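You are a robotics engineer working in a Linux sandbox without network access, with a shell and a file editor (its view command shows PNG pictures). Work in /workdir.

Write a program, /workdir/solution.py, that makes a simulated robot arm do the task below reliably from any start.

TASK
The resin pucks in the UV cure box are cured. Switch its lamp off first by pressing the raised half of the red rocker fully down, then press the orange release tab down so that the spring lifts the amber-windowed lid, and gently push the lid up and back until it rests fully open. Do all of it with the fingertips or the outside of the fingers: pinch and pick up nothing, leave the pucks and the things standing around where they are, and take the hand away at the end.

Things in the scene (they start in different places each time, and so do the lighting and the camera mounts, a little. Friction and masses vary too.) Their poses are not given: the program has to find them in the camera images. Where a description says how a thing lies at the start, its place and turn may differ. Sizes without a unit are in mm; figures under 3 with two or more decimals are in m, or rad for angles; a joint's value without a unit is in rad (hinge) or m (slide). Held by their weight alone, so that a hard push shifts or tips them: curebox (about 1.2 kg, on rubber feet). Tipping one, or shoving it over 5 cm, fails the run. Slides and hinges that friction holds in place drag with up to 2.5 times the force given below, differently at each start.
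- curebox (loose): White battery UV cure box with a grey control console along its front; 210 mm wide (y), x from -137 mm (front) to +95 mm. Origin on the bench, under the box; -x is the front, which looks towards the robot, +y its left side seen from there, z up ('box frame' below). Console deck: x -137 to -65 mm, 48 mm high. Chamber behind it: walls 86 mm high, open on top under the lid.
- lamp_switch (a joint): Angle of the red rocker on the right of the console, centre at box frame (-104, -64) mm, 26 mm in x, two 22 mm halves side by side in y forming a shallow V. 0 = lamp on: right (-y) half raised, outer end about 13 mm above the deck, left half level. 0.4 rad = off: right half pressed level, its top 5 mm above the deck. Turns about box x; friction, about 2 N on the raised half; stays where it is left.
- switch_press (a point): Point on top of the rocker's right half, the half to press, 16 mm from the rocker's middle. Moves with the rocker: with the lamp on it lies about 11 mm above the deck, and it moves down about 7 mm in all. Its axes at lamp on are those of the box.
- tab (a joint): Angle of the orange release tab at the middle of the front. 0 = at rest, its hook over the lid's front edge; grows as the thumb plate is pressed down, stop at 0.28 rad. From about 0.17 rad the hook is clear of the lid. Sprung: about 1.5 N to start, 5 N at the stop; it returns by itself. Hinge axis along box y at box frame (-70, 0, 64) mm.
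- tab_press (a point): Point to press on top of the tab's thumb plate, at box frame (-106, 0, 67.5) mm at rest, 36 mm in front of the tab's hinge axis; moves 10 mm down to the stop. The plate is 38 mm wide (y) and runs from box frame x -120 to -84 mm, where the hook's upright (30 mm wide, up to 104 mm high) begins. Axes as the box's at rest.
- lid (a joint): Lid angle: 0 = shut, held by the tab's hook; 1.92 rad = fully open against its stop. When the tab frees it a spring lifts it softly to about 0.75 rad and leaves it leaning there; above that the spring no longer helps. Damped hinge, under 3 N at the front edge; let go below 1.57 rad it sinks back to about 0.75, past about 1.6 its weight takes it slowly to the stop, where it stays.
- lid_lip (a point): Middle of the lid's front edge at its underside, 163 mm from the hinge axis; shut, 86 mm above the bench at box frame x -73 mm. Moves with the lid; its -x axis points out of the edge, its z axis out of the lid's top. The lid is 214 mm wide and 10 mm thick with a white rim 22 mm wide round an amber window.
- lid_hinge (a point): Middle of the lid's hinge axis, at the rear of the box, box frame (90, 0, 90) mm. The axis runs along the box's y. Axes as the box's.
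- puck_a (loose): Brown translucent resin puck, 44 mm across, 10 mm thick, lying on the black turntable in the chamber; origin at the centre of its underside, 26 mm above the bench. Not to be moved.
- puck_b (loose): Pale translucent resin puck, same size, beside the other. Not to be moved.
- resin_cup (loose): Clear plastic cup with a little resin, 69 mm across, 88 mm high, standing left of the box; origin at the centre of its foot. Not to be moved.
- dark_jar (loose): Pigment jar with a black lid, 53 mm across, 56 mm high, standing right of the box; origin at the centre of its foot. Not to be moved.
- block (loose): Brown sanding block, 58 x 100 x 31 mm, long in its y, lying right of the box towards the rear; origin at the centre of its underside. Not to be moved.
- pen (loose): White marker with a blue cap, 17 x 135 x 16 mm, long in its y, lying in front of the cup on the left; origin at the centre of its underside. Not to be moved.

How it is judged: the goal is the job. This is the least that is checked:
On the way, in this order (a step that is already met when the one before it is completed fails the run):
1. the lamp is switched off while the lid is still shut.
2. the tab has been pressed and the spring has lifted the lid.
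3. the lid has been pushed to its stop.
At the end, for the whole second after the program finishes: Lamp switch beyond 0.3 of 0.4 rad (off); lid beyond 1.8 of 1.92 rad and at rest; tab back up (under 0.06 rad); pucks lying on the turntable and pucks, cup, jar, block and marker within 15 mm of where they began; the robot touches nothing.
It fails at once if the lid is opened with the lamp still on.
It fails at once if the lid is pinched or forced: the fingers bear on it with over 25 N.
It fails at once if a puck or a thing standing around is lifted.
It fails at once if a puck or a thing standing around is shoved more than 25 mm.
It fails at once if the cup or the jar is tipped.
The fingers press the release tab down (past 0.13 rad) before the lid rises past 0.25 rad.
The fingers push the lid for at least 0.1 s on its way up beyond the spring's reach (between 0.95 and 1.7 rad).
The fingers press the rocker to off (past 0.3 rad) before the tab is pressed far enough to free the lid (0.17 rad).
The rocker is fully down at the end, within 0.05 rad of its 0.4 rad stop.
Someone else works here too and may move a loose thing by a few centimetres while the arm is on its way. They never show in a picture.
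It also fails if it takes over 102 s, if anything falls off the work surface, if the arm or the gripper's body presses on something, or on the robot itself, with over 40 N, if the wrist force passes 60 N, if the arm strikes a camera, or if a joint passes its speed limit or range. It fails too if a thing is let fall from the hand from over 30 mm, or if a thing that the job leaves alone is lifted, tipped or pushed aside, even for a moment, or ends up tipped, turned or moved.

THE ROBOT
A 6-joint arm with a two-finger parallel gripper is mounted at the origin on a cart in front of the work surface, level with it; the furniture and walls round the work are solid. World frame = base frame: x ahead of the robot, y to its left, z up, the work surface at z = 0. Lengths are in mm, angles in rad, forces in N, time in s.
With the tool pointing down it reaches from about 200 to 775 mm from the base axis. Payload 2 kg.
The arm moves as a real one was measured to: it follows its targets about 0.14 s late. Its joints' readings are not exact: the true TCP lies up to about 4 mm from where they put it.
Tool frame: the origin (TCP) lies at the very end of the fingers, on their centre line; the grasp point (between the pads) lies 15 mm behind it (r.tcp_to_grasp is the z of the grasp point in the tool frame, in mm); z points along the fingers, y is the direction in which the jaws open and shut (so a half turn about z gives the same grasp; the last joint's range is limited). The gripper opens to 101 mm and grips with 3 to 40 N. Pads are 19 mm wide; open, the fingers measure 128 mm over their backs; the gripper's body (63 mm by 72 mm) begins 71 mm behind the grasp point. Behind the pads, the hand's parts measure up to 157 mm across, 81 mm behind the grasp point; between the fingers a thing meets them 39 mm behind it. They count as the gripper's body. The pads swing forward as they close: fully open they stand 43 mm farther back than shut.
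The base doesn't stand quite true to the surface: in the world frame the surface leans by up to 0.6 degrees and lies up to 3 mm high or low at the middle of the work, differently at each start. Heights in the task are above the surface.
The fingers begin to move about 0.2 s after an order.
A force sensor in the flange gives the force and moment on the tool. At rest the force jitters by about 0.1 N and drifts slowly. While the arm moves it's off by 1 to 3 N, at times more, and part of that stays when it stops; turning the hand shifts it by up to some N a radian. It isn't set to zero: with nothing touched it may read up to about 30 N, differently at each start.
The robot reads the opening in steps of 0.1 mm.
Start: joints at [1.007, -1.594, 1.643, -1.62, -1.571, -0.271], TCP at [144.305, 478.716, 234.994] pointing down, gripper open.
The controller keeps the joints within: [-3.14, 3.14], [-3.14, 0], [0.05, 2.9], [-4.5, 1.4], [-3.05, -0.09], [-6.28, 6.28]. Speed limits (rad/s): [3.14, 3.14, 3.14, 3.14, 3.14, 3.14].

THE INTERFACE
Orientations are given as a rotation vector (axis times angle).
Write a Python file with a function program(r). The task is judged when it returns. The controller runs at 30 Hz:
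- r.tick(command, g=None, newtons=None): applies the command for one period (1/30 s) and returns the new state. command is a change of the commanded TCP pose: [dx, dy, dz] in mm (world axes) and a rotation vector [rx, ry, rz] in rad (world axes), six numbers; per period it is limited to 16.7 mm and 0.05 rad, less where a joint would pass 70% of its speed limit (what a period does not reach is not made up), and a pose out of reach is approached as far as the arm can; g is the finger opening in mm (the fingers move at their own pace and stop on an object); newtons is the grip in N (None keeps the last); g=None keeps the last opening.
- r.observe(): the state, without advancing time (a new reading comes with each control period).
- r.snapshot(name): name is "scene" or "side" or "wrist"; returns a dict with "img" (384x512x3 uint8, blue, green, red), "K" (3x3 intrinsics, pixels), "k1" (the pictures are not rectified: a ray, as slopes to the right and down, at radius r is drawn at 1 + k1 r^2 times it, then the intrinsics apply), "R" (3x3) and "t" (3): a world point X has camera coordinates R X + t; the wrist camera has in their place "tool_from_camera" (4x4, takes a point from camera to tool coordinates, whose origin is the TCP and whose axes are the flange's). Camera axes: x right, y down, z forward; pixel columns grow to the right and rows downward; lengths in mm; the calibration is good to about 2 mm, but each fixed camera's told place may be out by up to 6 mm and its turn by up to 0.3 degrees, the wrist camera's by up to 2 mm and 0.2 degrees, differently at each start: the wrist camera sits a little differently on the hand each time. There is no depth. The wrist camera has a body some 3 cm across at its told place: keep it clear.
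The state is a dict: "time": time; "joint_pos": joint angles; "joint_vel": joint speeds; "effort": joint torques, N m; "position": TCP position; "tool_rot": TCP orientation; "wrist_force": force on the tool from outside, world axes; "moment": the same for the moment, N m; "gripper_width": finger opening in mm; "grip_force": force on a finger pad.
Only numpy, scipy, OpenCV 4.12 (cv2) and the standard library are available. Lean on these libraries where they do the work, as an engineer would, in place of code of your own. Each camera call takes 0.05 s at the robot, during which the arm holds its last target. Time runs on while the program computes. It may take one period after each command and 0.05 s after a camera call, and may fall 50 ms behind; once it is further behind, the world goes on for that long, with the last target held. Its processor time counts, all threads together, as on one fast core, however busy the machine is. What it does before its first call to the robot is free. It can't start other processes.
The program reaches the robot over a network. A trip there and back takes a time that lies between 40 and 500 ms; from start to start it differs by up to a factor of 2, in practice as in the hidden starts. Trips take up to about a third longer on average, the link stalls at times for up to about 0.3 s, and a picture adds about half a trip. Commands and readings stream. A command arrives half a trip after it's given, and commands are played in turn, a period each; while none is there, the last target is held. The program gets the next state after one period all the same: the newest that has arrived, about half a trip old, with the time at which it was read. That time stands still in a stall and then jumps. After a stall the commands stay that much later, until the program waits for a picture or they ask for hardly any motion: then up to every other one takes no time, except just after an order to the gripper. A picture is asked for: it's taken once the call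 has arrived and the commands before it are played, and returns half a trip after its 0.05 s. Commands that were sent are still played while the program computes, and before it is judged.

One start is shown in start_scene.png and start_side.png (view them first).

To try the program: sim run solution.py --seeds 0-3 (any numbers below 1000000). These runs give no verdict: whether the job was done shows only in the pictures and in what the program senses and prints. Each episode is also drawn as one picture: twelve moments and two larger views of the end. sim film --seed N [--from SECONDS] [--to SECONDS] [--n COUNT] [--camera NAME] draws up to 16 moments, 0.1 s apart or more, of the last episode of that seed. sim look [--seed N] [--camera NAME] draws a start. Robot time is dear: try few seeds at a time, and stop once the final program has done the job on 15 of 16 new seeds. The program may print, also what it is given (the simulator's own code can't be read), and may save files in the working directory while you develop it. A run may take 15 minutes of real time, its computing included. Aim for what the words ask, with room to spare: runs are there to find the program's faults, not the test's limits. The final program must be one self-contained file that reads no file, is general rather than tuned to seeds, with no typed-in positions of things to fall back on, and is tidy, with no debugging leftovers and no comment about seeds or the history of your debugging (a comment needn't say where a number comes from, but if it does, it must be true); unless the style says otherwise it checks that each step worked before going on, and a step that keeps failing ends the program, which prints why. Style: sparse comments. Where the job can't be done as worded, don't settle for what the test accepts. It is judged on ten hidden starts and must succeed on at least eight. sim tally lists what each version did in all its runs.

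View /workdir/start_scene.png

View /workdir/start_side.png

```bash
cd /workdir; ls -la; sim --help; nproc; python -c "import cv2,scipy,numpy;print(cv2.__version__,scipy.__version__,numpy.__version__)"
```

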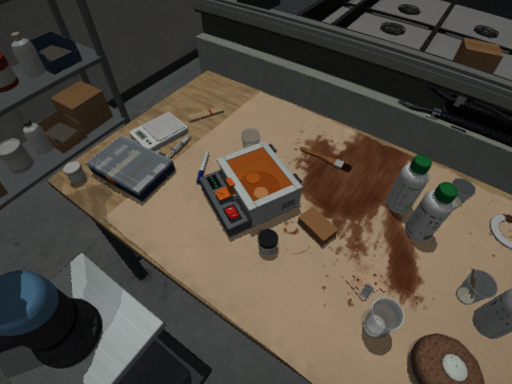

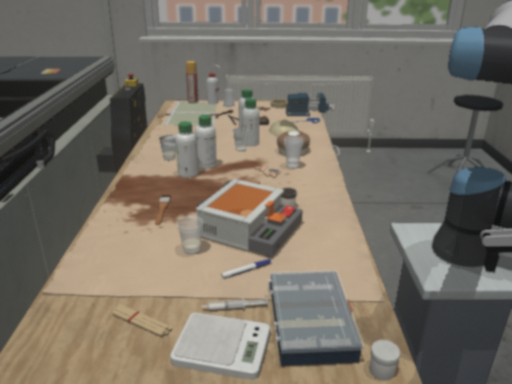

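```text
total 520
drwxr-xr-x  3 agent agent   4096 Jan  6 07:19 .
drwxr-xr-x 23 root  root    4096 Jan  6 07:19 ..
drwxr-xr-x  2 agent agent   4096 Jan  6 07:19 pics
-rw-r--r--  1 agent agent 301080 Jan  1  1970 start_scene.png
-rw-r--r--  1 agent agent 216360 Jan  1  1970 start_side.png
usage: sim [-h] {run,look,film,tally} ...

positional arguments:
  {run,look,film,tally}

options:
  -h, --help            show this help message and exit
4
4.12.0 1.16.1 2.3.5
```

```bash
cd /workdir; sim run --help; sim look --help; sim film --help; sim tally; ls pics
mkdir -p dev; cat > dev/probe.py <<'E'
import numpy as np, pickle, cv2, time
def program(r):
    s=r.observe(); print(s); print(r.tcp_to_grasp, [a for a in dir(r) if not a.startswith('_')])
    d={}
    for n in ("scene","side","wrist"):
        d[n]=r.snapshot(n); print(n,{k:v for k,v in d[n].items() if k!='img'}, r.observe()['time'])
    for i in range(50):
        s=r.tick([0]*6,g=0)
        if i%5==0: print(s['time'],s['gripper_width'],s['position'])
    d['wrist2']=r.snapshot('wrist'); d['s']=s
    pickle.dump(d,open('/workdir/dev/p_%d.pkl'%(abs(d['scene']['t'][0])*1000),'wb'))
E
sim run dev/probe.py --seeds 0
```

```text
usage: sim run [-h] [--seeds SEEDS] [--film] program

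positional arguments:
  program

options:
  -h, --help     show this help message and exit
  --seeds SEEDS
  --film
usage: sim look [-h] [--seed SEED] [--camera CAMERA]

options:
  -h, --help       show this help message and exit
  --seed SEED
  --camera CAMERA
usage: sim film [-h] [--seed SEED] [--from START] [--to STOP] [--n N]
                [--camera CAMERA]

options:
  -h, --help       show this help message and exit
  --seed SEED
  --from START
  --to STOP
  --n N
  --camera CAMERA
no runs yet
seed 0: ran (4.72 s)
  peaks (forces smoothed over 0.04 s; joint_speed as a share of its limit): {'wrist_N': 0.13, 'joint_speed': 0.0}
  printed:
    {'time': 0.0, 'joint_pos': array([ 1.006692, -1.5939  ,  1.643412, -1.6203  , -1.5708  , -0.27132 ]), 'joint_vel': array([ 0.00095849, -0.00035521, -0.00169412, -0.00103139, -0.00119552,
           -0.00014236]), 'effort': array([ 1.98871971e-02, -2.16106305e+01, -2.25054075e+01, -2.41561558e+00,
           -1.09084505e-02,  8.72726570e-03]), 'position': array([144.30652754, 478.71169702, 234.98796909]), 'tool_rot': array([ 2.52171663e+00,  1.87363532e+00, -1.01314365e-05]), 'wrist_force': array([  6.00188333,  11.32638694, -18.95835038]), 'moment': array([ 0.28957201, -0.35998239, -0.1229153 ]), 'grip_force': 0.0, 'gripper_width': 100.77600000000001}
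    -15.0 ['IKError', 'observe', 'snapshot', 'tcp_to_grasp', 'tick']
    scene {'K': array([[308.07212903,   0.        , 259.89311655],
           [  0.        , 308.07212903, 186.51734541],
           [  0.        ,   0.        ,   1.        ]]), 'k1': -0.06725424848269976, 'R': array([[ 0.54007353, -0.84116361, -0.02764713],
           [-0.65593124, -0.400107  , -0.64005359],
           [ 0.52732798,  0.36381061, -0.76783269]]), 't': array([-437.10063436,  324.12929232,  685.15157386])} 0.2667
    side {'K': array([[460.4929145 ,   0.        , 256.0104973 ],
           [  0.        , 460.4929145 , 190.96908292],
           [  0.        ,   0.        ,   1.        ]]), 'k1': -0.035057996812560215, 'R': array([[-0.99965882,  0.02344881, -0.01150622],
           [ 0.02073647,  0.44462047, -0.895479  ],
           [-0.01588201, -0.89541208, -0.44495502]]), 't': array([ 540.52900792,  145.72608382, 1214.11770296])} 0.7583
    wrist {'K': array([[391.35102295,   0.        , 247.39498266],
           [  0.        , 391.35102295, 189.66670142],
           [  0.        ,   0.        ,   1.        ]]), 'k1': -0.05347138571340807, 'tool_from_camera': array([[-2.18818497e-04, -9.23665379e-01, -3.83199973e-01,
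             8.61865954e+01],
           [ 9.99999452e-01, -5.94523399e-04,  8.62010249e-04,
            -6.52975440e+00],
           [-1.02403037e-03, -3.83199574e-01,  9.23665003e-01,
            -1.72915056e+02],
           [ 0.00000000e+00,  0.00000000e+00,  0.00000000e+00,
             1.00000000e+00]])} 1.1833
    1.2083 100.77600000000001 [144.29776435 478.719469   234.98808688]
    1.3667 100.77600000000001 [144.30689093 478.71559775 234.98808692]
    1.55 100.77600000000001 [144.30866723 478.71507896 234.98916908]
    1.7083 97.104 [144.30832977 478.71454557 234.99964775]
    1.875 80.78399999999999 [144.30350897 478.7177374  234.98808688]
    2.0583 53.142 [144.30406884 478.72610754 235.00096569]
    2.2167 29.07 [144.30990947 478.70955734 234.98796913]
    2.3833 7.9559999999999995 [144.3030471  478.71700734 234.99386732]
    2.5583 -0.0 [144.3030471  478.71700734 234.99386732]
    2.7167 -0.0 [144.30879169 478.71527567 234.99386732]
seed 0 drawn, picture: /workdir/pics/film_1_0.png
1 run
```

```bash
cd /workdir; ls dev; python -c "
import pickle,cv2,glob,numpy as np
d=pickle.load(open(glob.glob('dev/p_*.pkl')[0],'rb'))
cv2.imwrite('dev/a.png',np.vstack([np.hstack([d['scene']['img'],d['side']['img']]),np.hstack([d['wrist']['img'],d['wrist2']['img']])]))
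"; for s in 1 2 3 4 5 6; do sim look --seed $s; done; ls pics
```

View /workdir/dev/a.png

View /workdir/pics/film_1_0.png

```text
p_437100.pkl
probe.py
picture: /workdir/pics/look_1.png
picture: /workdir/pics/look_2.png
picture: /workdir/pics/look_3.png
picture: /workdir/pics/look_4.png
picture: /workdir/pics/look_5.png
picture: /workdir/pics/look_6.png
film_1_0.png
look_1.png
look_2.png
look_3.png
look_4.png
look_5.png
look_6.png
```

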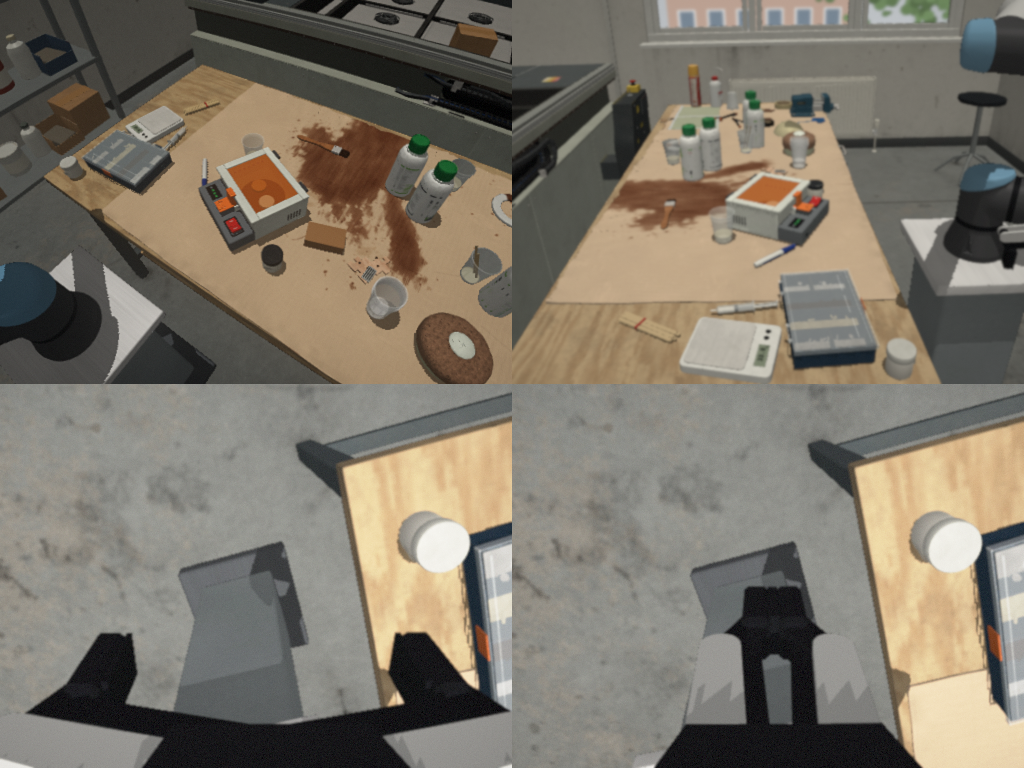

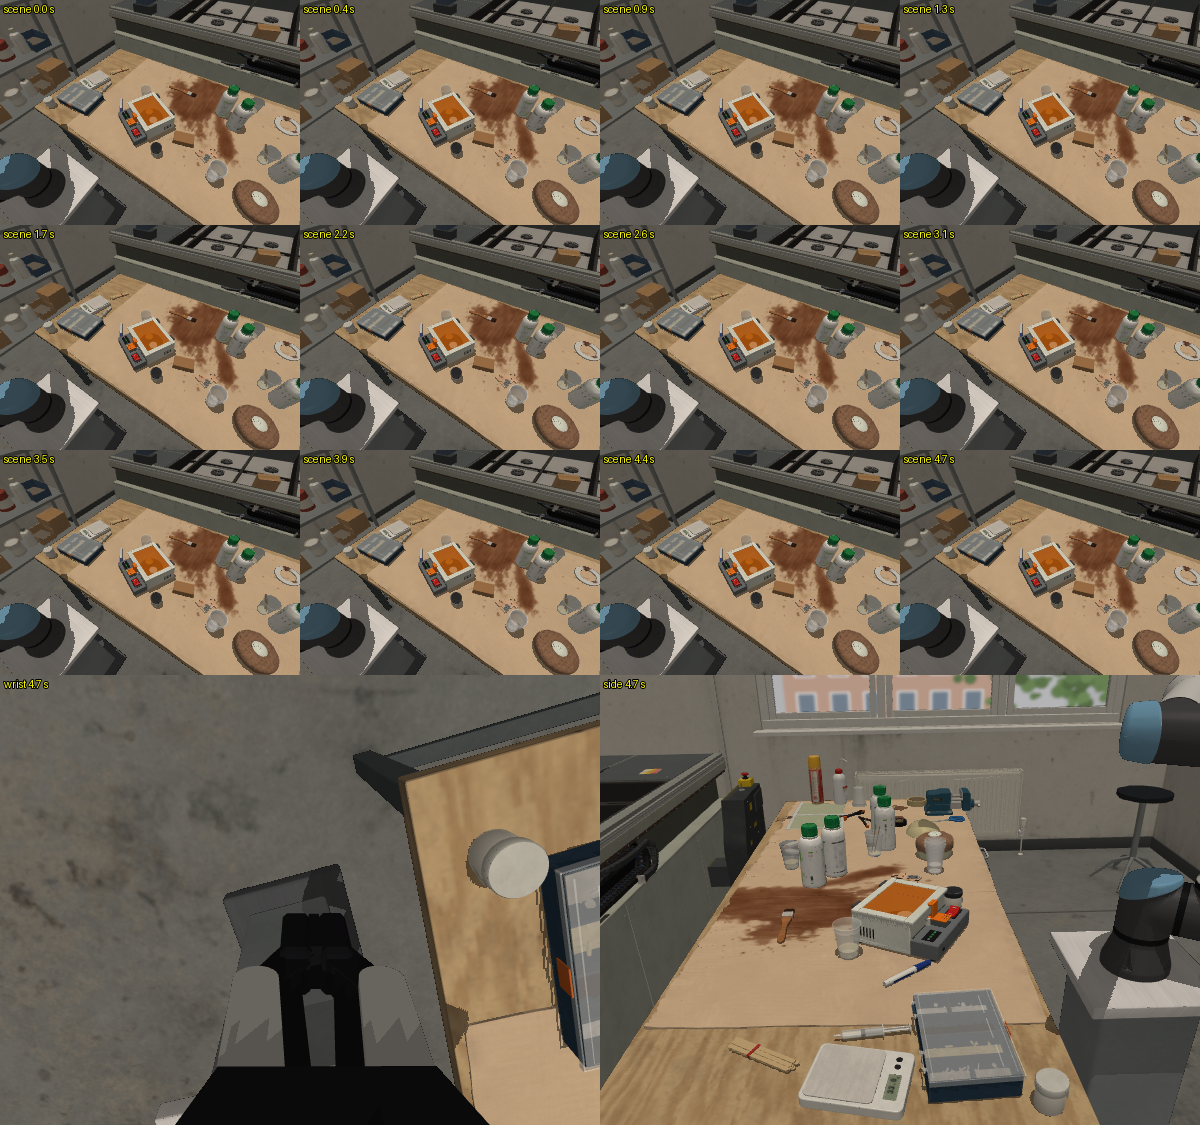

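```bash
cd /workdir; for s in 7 8 9 10 11 12; do sim look --seed $s >/dev/null; done; python -c "
import cv2,numpy as np
I=[cv2.imread('pics/look_%d.png'%i) for i in range(1,13)];print(I[0].shape)
I=[i[:384,:512] for i in I]
cv2.imwrite('dev/a.png',np.vstack([np.hstack(I[i:i+4]) for i in (0,4,8)]))
"
```

View /workdir/dev/a.png

```text
(384, 512, 3)
```

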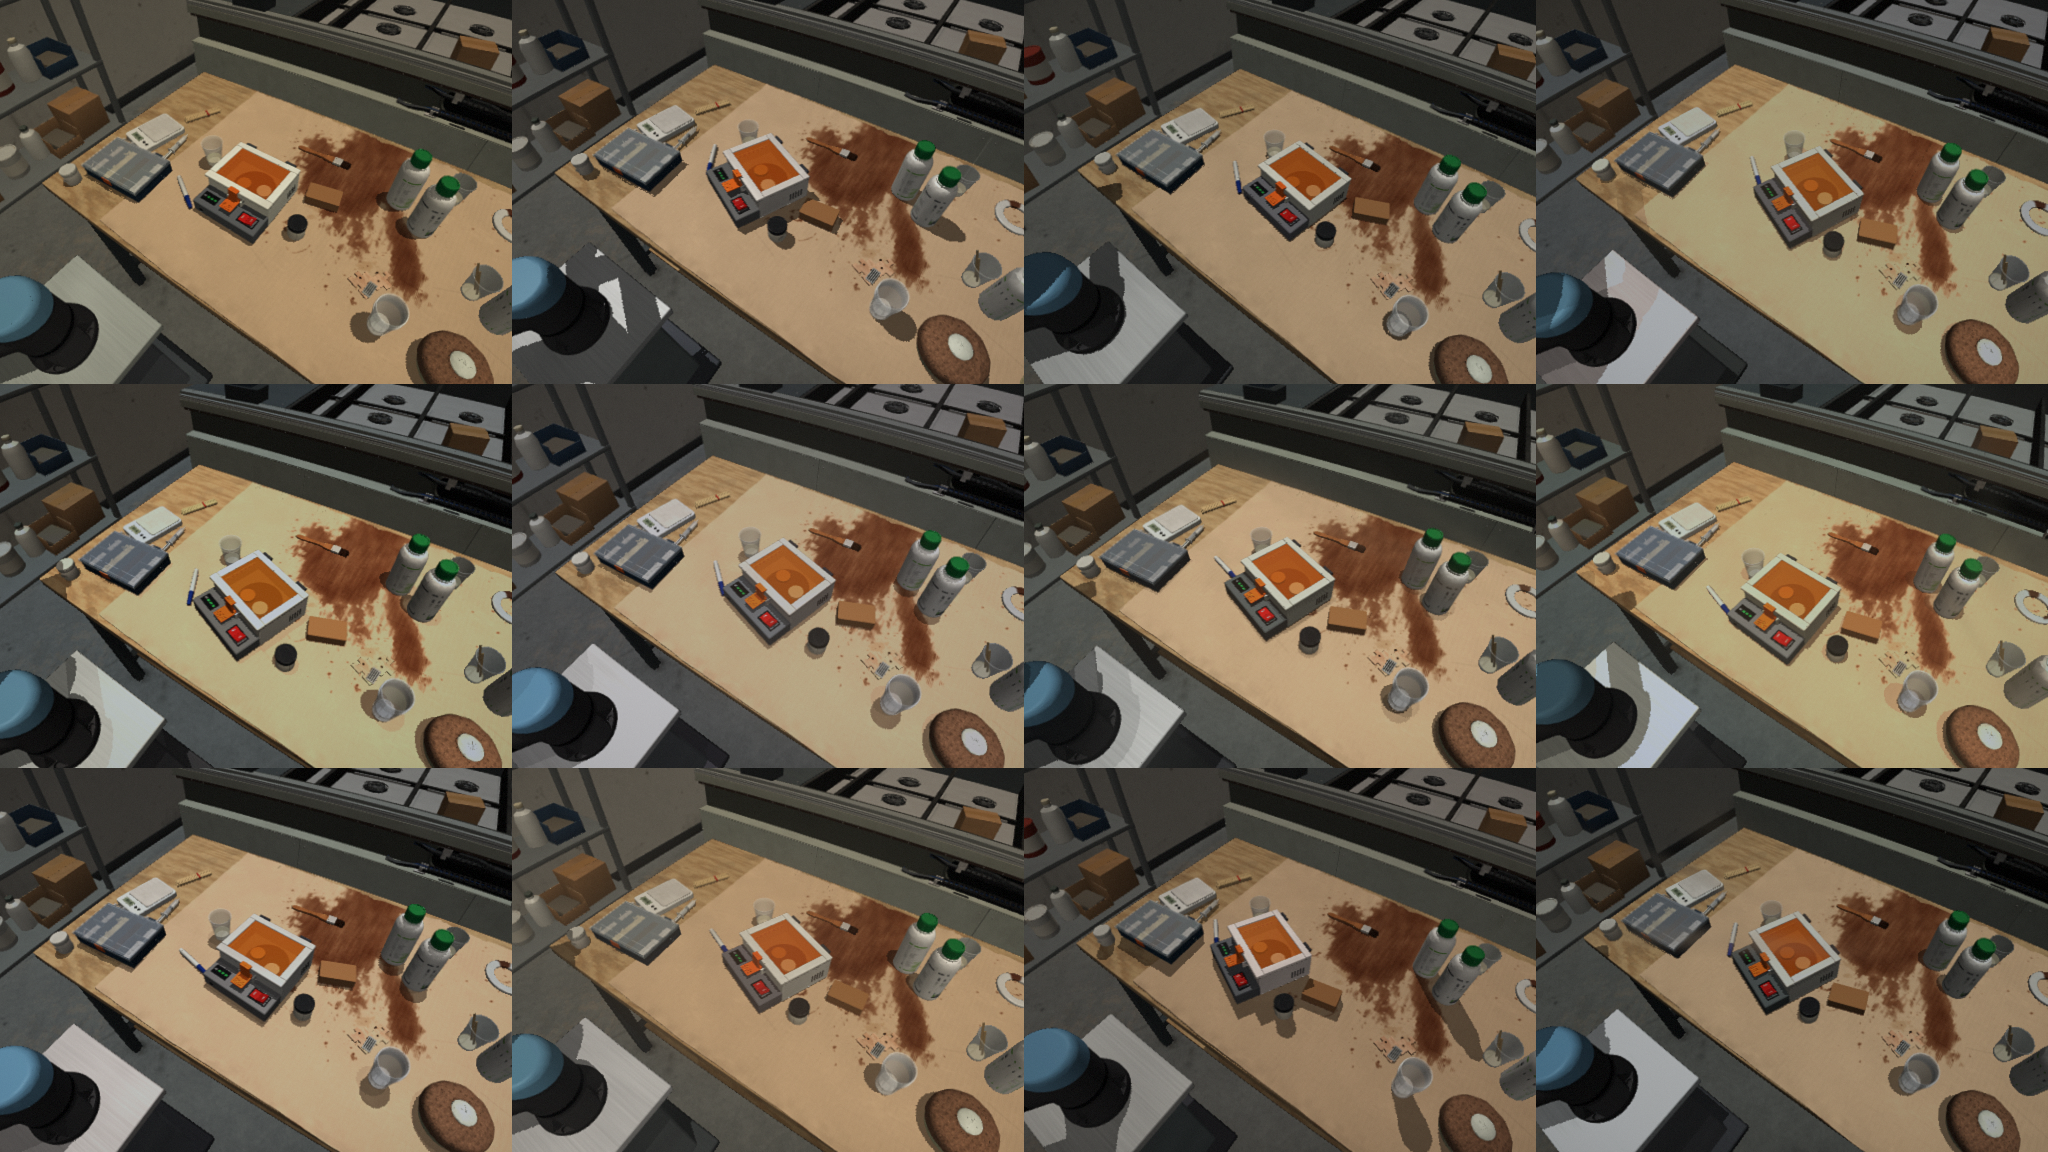

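```bash
cd /workdir; cat > dev/t1.py <<'E'
import pickle,cv2,glob,numpy as np
d=pickle.load(open(glob.glob('dev/p_*.pkl')[0],'rb'))
out=[]
for n in ('scene','side'):
    c=d[n]; print(-c['R'].T@c['t'])
    xs,ys=np.meshgrid(np.arange(300,750,.6),np.arange(300,-150,-.6))
    P=np.stack([xs,ys,np.full_like(xs,96)],-1)@c['R'].T+c['t']
    q=P[...,:2]/P[...,2:]; q=q*(1+c['k1']*(q**2).sum(-1,keepdims=True))
    uv=q*c['K'][0,0]+c['K'][:2,2]
    out.append(cv2.remap(c['img'],uv[...,0].astype('f4'),uv[...,1].astype('f4'),cv2.INTER_CUBIC))
cv2.imwrite('dev/a.png',np.hstack(out))
E
python dev/t1.py
```

View /workdir/dev/a.png

```text
[  87.37341201 -487.25216309  721.45731565]
[ 556.60538009 1009.66809594  676.94186118]
```

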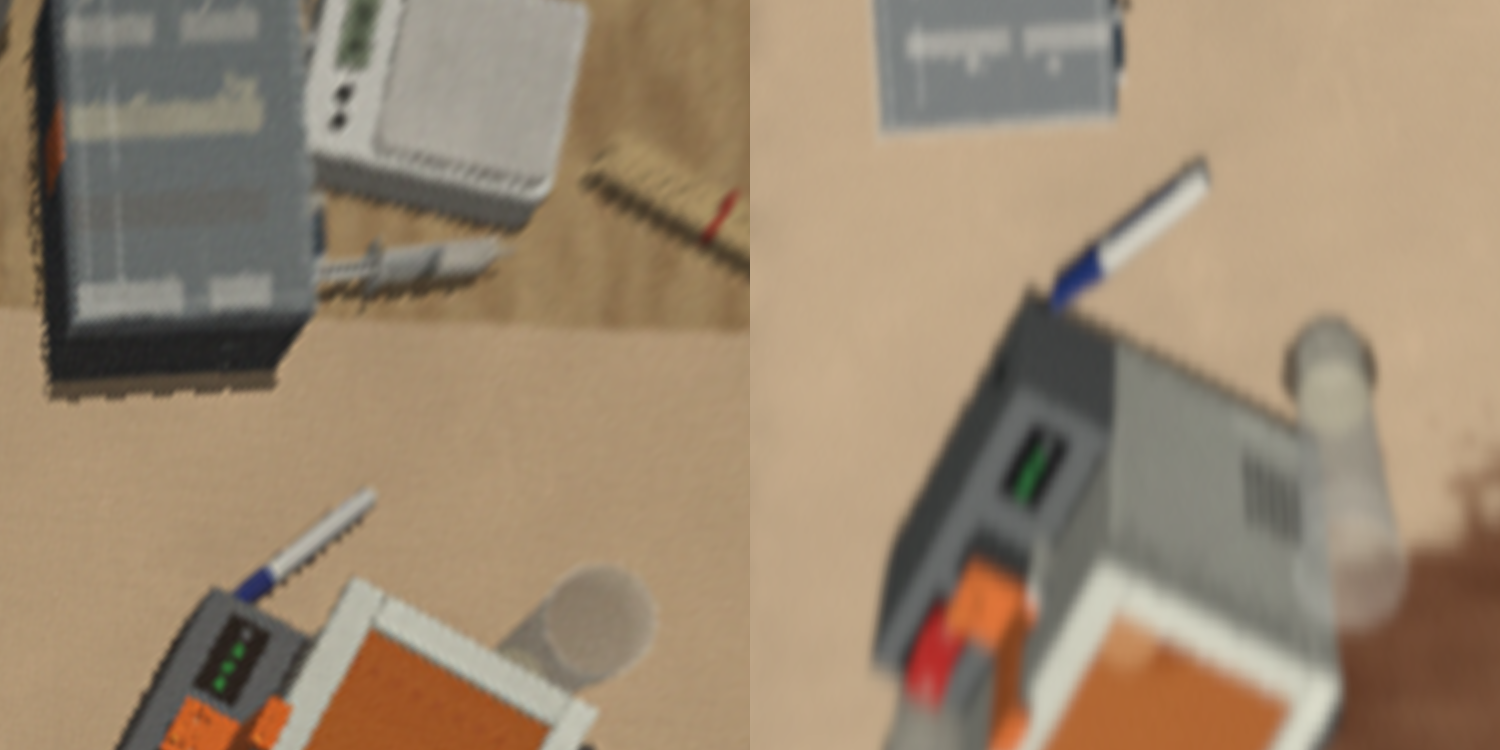

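```bash
cd /workdir; cat > dev/lib.py <<'E'
import numpy as np, pickle, cv2, time
from scipy.spatial.transform import Rotation as Rot
def project(c,P):
    P=P@c['R'].T+c['t']; q=P[...,:2]/P[...,2:]; q=q*(1+c['k1']*(q**2).sum(-1,keepdims=True))
    return q*np.diag(c['K'])[:2]+c['K'][:2,2]
def backproject(c,uv,z):
    q=cv2.undistortPoints(np.asarray(uv,float).reshape(-1,1,2),c['K'],np.array([c['k1'],0,0,0]))[:,0]
    d=np.c_[q,np.ones(len(q))]@c['R']; o=-c['R'].T@c['t']
    return o+d*((z-o[2])/d[:,2:])
def coarse(c):
    h=cv2.cvtColor(c['img'],cv2.COLOR_BGR2HSV).astype(int)
    m=((h[...,0]>7)&(h[...,0]<20)&(h[...,1]>170)&(h[...,2]>100)).astype('u1')
    m=cv2.morphologyEx(m,cv2.MORPH_OPEN,np.ones((3,3)))
    cs,_=cv2.findContours(m,cv2.RETR_EXTERNAL,cv2.CHAIN_APPROX_NONE)
    k=max(cs,key=cv2.contourArea)
    (x,y),(w,l),a=cv2.minAreaRect(backproject(c,k,96)[:,:2].astype('f4'))
    if w>l:a+=90
    a=np.radians((a+90)%180-90); print(x,y,w,l,a)
    return np.array([x-8.5*np.cos(a),y-8.5*np.sin(a),0,a])
class Arm:
    def __init__(s,r):
        s.r=r; s.s=r.observe(); s.p=s.s['position'].copy(); s.R=Rot.from_rotvec(s.s['tool_rot']); s.log=[]
    def to(s,p,R,g=None):
        s.s=s.r.tick(np.r_[p-s.p,(R*s.R.inv()).as_rotvec()],g=g); s.p=p; s.R=R
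        s.log.append(np.r_[s.s['time'],p,s.s['position'],s.s['wrist_force'],s.s['joint_pos']])
    def move(s,p,R,v=200,w=.8,g=None):
        p0,R0=s.p,s.R; d=(R*R0.inv()).as_rotvec()
        n=int(30*max(np.linalg.norm(p-p0)/v,np.linalg.norm(d)/w,.4))+1
        for i in range(1,n+1):
            u=.5-.5*np.cos(np.pi*i/n); s.to(p0+(p-p0)*u,Rot.from_rotvec(d*u)*R0,g)
    def wait(s,t,g=None):
        for i in range(int(t*30)): s.to(s.p,s.R,g)
    def snap(s,n='wrist'):
        c=s.r.snapshot(n); s.s=s.r.observe(); c['s']=s.s
        if n=='wrist':
            T=c['tool_from_camera'];R=Rot.from_rotvec(s.s['tool_rot']).as_matrix()
            c['R']=(R@T[:3,:3]).T; c['t']=-c['R']@(R@T[:3,3]+s.s['position'])
        return c
def W(b,p): return Rot.from_euler('z',b[3]).apply(p)+b[:3]
def hand(b,tilt): return Rot.from_euler('z',b[3])*Rot.from_euler('y',np.pi-tilt)
E
cat dev/lib.py > dev/probe.py; cat >> dev/probe.py <<'E'
def program(r):
    a=Arm(r); sc=a.snap('scene'); b=coarse(sc); D=[sc]
    a.move(W(b,[-10,0,230]),hand(b,0),w=.6); a.wait(.5); D.append(a.snap()); print(a.p,a.s)
    a.move(W(b,[-60,-20,150]),hand(b,0)); a.wait(.5); D.append(a.snap())
    a.move(W(b,[-104,-82,150]),hand(b,0),g=0); a.wait(1.5); D.append(a.snap())
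    a.move(W(b,[-104,-82,95]),hand(b,0),g=0); a.wait(.5); D.append(a.snap())
    a.move(W(b,[-120,-82,130]),hand(b,.25),g=0)
    a.move(W(b,[-120,0,110]),hand(b,.25),g=0); a.wait(.5); D.append(a.snap());D.append(a.snap('side'));D.append(a.snap('scene'))
    a.move(W(b,[-90,0,200]),hand(b,.6),g=0); a.wait(.5); D.append(a.snap());D.append(a.snap('side'));print(a.p,a.s)
    pickle.dump((b,D,np.array(a.log)),open('/workdir/dev/q_%d.pkl'%(abs(sc['t'][0])*1000),'wb'))
E
sim run dev/probe.py --seeds 0-1; python -c "
import pickle,cv2,glob,numpy as np
for j,f in enumerate(sorted(glob.glob('dev/q_*.pkl'))):
  b,D,L=pickle.load(open(f,'rb'));I=[c['img'] for c in D[1:]]
  cv2.imwrite('dev/a%d.png'%j,np.vstack([np.hstack(I[i:i+3]) for i in (0,3,6)]))
"
```

View /workdir/dev/a0.png

View /workdir/dev/a1.png

```text
seed 0: ran (16.17 s)
  peaks (forces smoothed over 0.04 s; joint_speed as a share of its limit): {'wrist_N': 1.59, 'joint_speed': 0.45}
  printed:
    535.1288452148438 -182.50953674316406 168.44342041015625 119.85811614990234 -0.49703833767763883
    [ 518.86737098 -173.68828652  230.        ] {'time': 5.0333, 'joint_pos': array([-0.570432, -1.47852 ,  1.53642 , -1.6287  , -1.570788, -3.214968]), 'joint_vel': array([ 8.68532400e-04, -1.12304064e-03, -2.27050033e-04, -4.27259901e-04,
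            6.60669168e-04,  3.64415813e-06]), 'effort': array([-1.77587912e-01, -2.64772104e+01, -2.24986244e+01, -2.41359221e+00,
           -2.61102501e-02, -4.49854683e-03]), 'position': array([ 518.87084876, -173.68521673,  230.01110966]), 'tool_rot': array([7.72760448e-01, 3.04506277e+00, 1.05824106e-05]), 'wrist_force': array([ -4.49283226,   6.07018139, -19.04062275]), 'moment': array([ 0.34417111,  0.02028101, -0.07288434]), 'grip_force': 0.0, 'gripper_width': 100.77600000000001}
    [ 448.54748237 -135.54233959  200.        ] {'time': 14.75, 'joint_pos': array([-0.646596, -2.070228,  2.372952, -2.468292, -1.48656 , -3.26532 ]), 'joint_vel': array([-0.00024158, -0.00060795,  0.00141762,  0.00094433, -0.00125787,
           -0.00040996]), 'effort': array([-4.24364174e-02, -7.09584539e-01, -2.22505343e+01, -2.95724667e+00,
            1.17944839e-01, -3.65151436e-03]), 'position': array([ 448.5471571 , -135.53802551,  200.00841757]), 'tool_rot': array([ 0.62800761,  2.47475812, -0.19425547]), 'wrist_force': array([ -3.05312485,   5.21271996, -24.05409493]), 'moment': array([1.03384873, 1.21947236, 0.01251772]), 'grip_force': 0.0, 'gripper_width': -0.0}
seed 1: ran (17.32 s)
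  peaks (forces smoothed over 0.04 s; joint_speed as a share of its limit): {'wrist_N': 1.63, 'joint_speed': 0.49}
  printed:
    585.8759765625 -120.08368682861328 165.7454071044922 119.21781158447266 -0.021011542052398167
    [ 567.38006015 -119.6950019   230.        ] {'time': 5.0833, 'joint_pos': array([-0.44112 , -1.39914 ,  1.445724, -1.617384, -1.570788, -3.561684]), 'joint_vel': array([-3.95964505e-05, -2.51660666e-04,  1.40691876e-03, -9.21079174e-04,
           -1.33978819e-03,  6.50274111e-04]), 'effort': array([ 6.51833534e-02, -2.97899268e+01, -2.25308070e+01, -2.42106589e+00,
            5.27340508e-02,  8.62407994e-03]), 'position': array([ 567.379063  , -119.69949187,  230.00290058]), 'tool_rot': array([3.30310515e-02, 3.14141219e+00, 9.47721204e-06]), 'wrist_force': array([ 1.46904504, -0.55700773, -4.74217151]), 'moment': array([-0.02526314, -0.08407212,  0.00728996]), 'grip_force': 0.0, 'gripper_width': 100.77600000000001}
    [ 487.39771889 -118.01420222  200.        ] {'time': 15.8667, 'joint_pos': array([-0.79614 , -1.987992,  2.299668, -2.337036, -1.164576, -3.821532]), 'joint_vel': array([-0.00017124, -0.000471  ,  0.00069094, -0.00036906,  0.00248252,
           -0.00064708]), 'effort': array([-6.77772996e-02, -3.80463211e+00, -2.21377832e+01, -2.86452902e+00,
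            6.59926491e-01, -1.66085021e-02]), 'position': array([ 487.3997043 , -118.01463764,  199.99825066]), 'tool_rot': array([ 0.02669813,  2.54147631, -0.00825921]), 'wrist_force': array([-1.64568291, -1.18475361, -3.98992682]), 'moment': array([-0.00875734,  0.98012167,  0.01409772]), 'grip_force': 0.0, 'gripper_width': -0.0}
seed 0 drawn, picture: /workdir/pics/film_3_0.png
seed 1 drawn, picture: /workdir/pics/film_3_1.png
2 run
```

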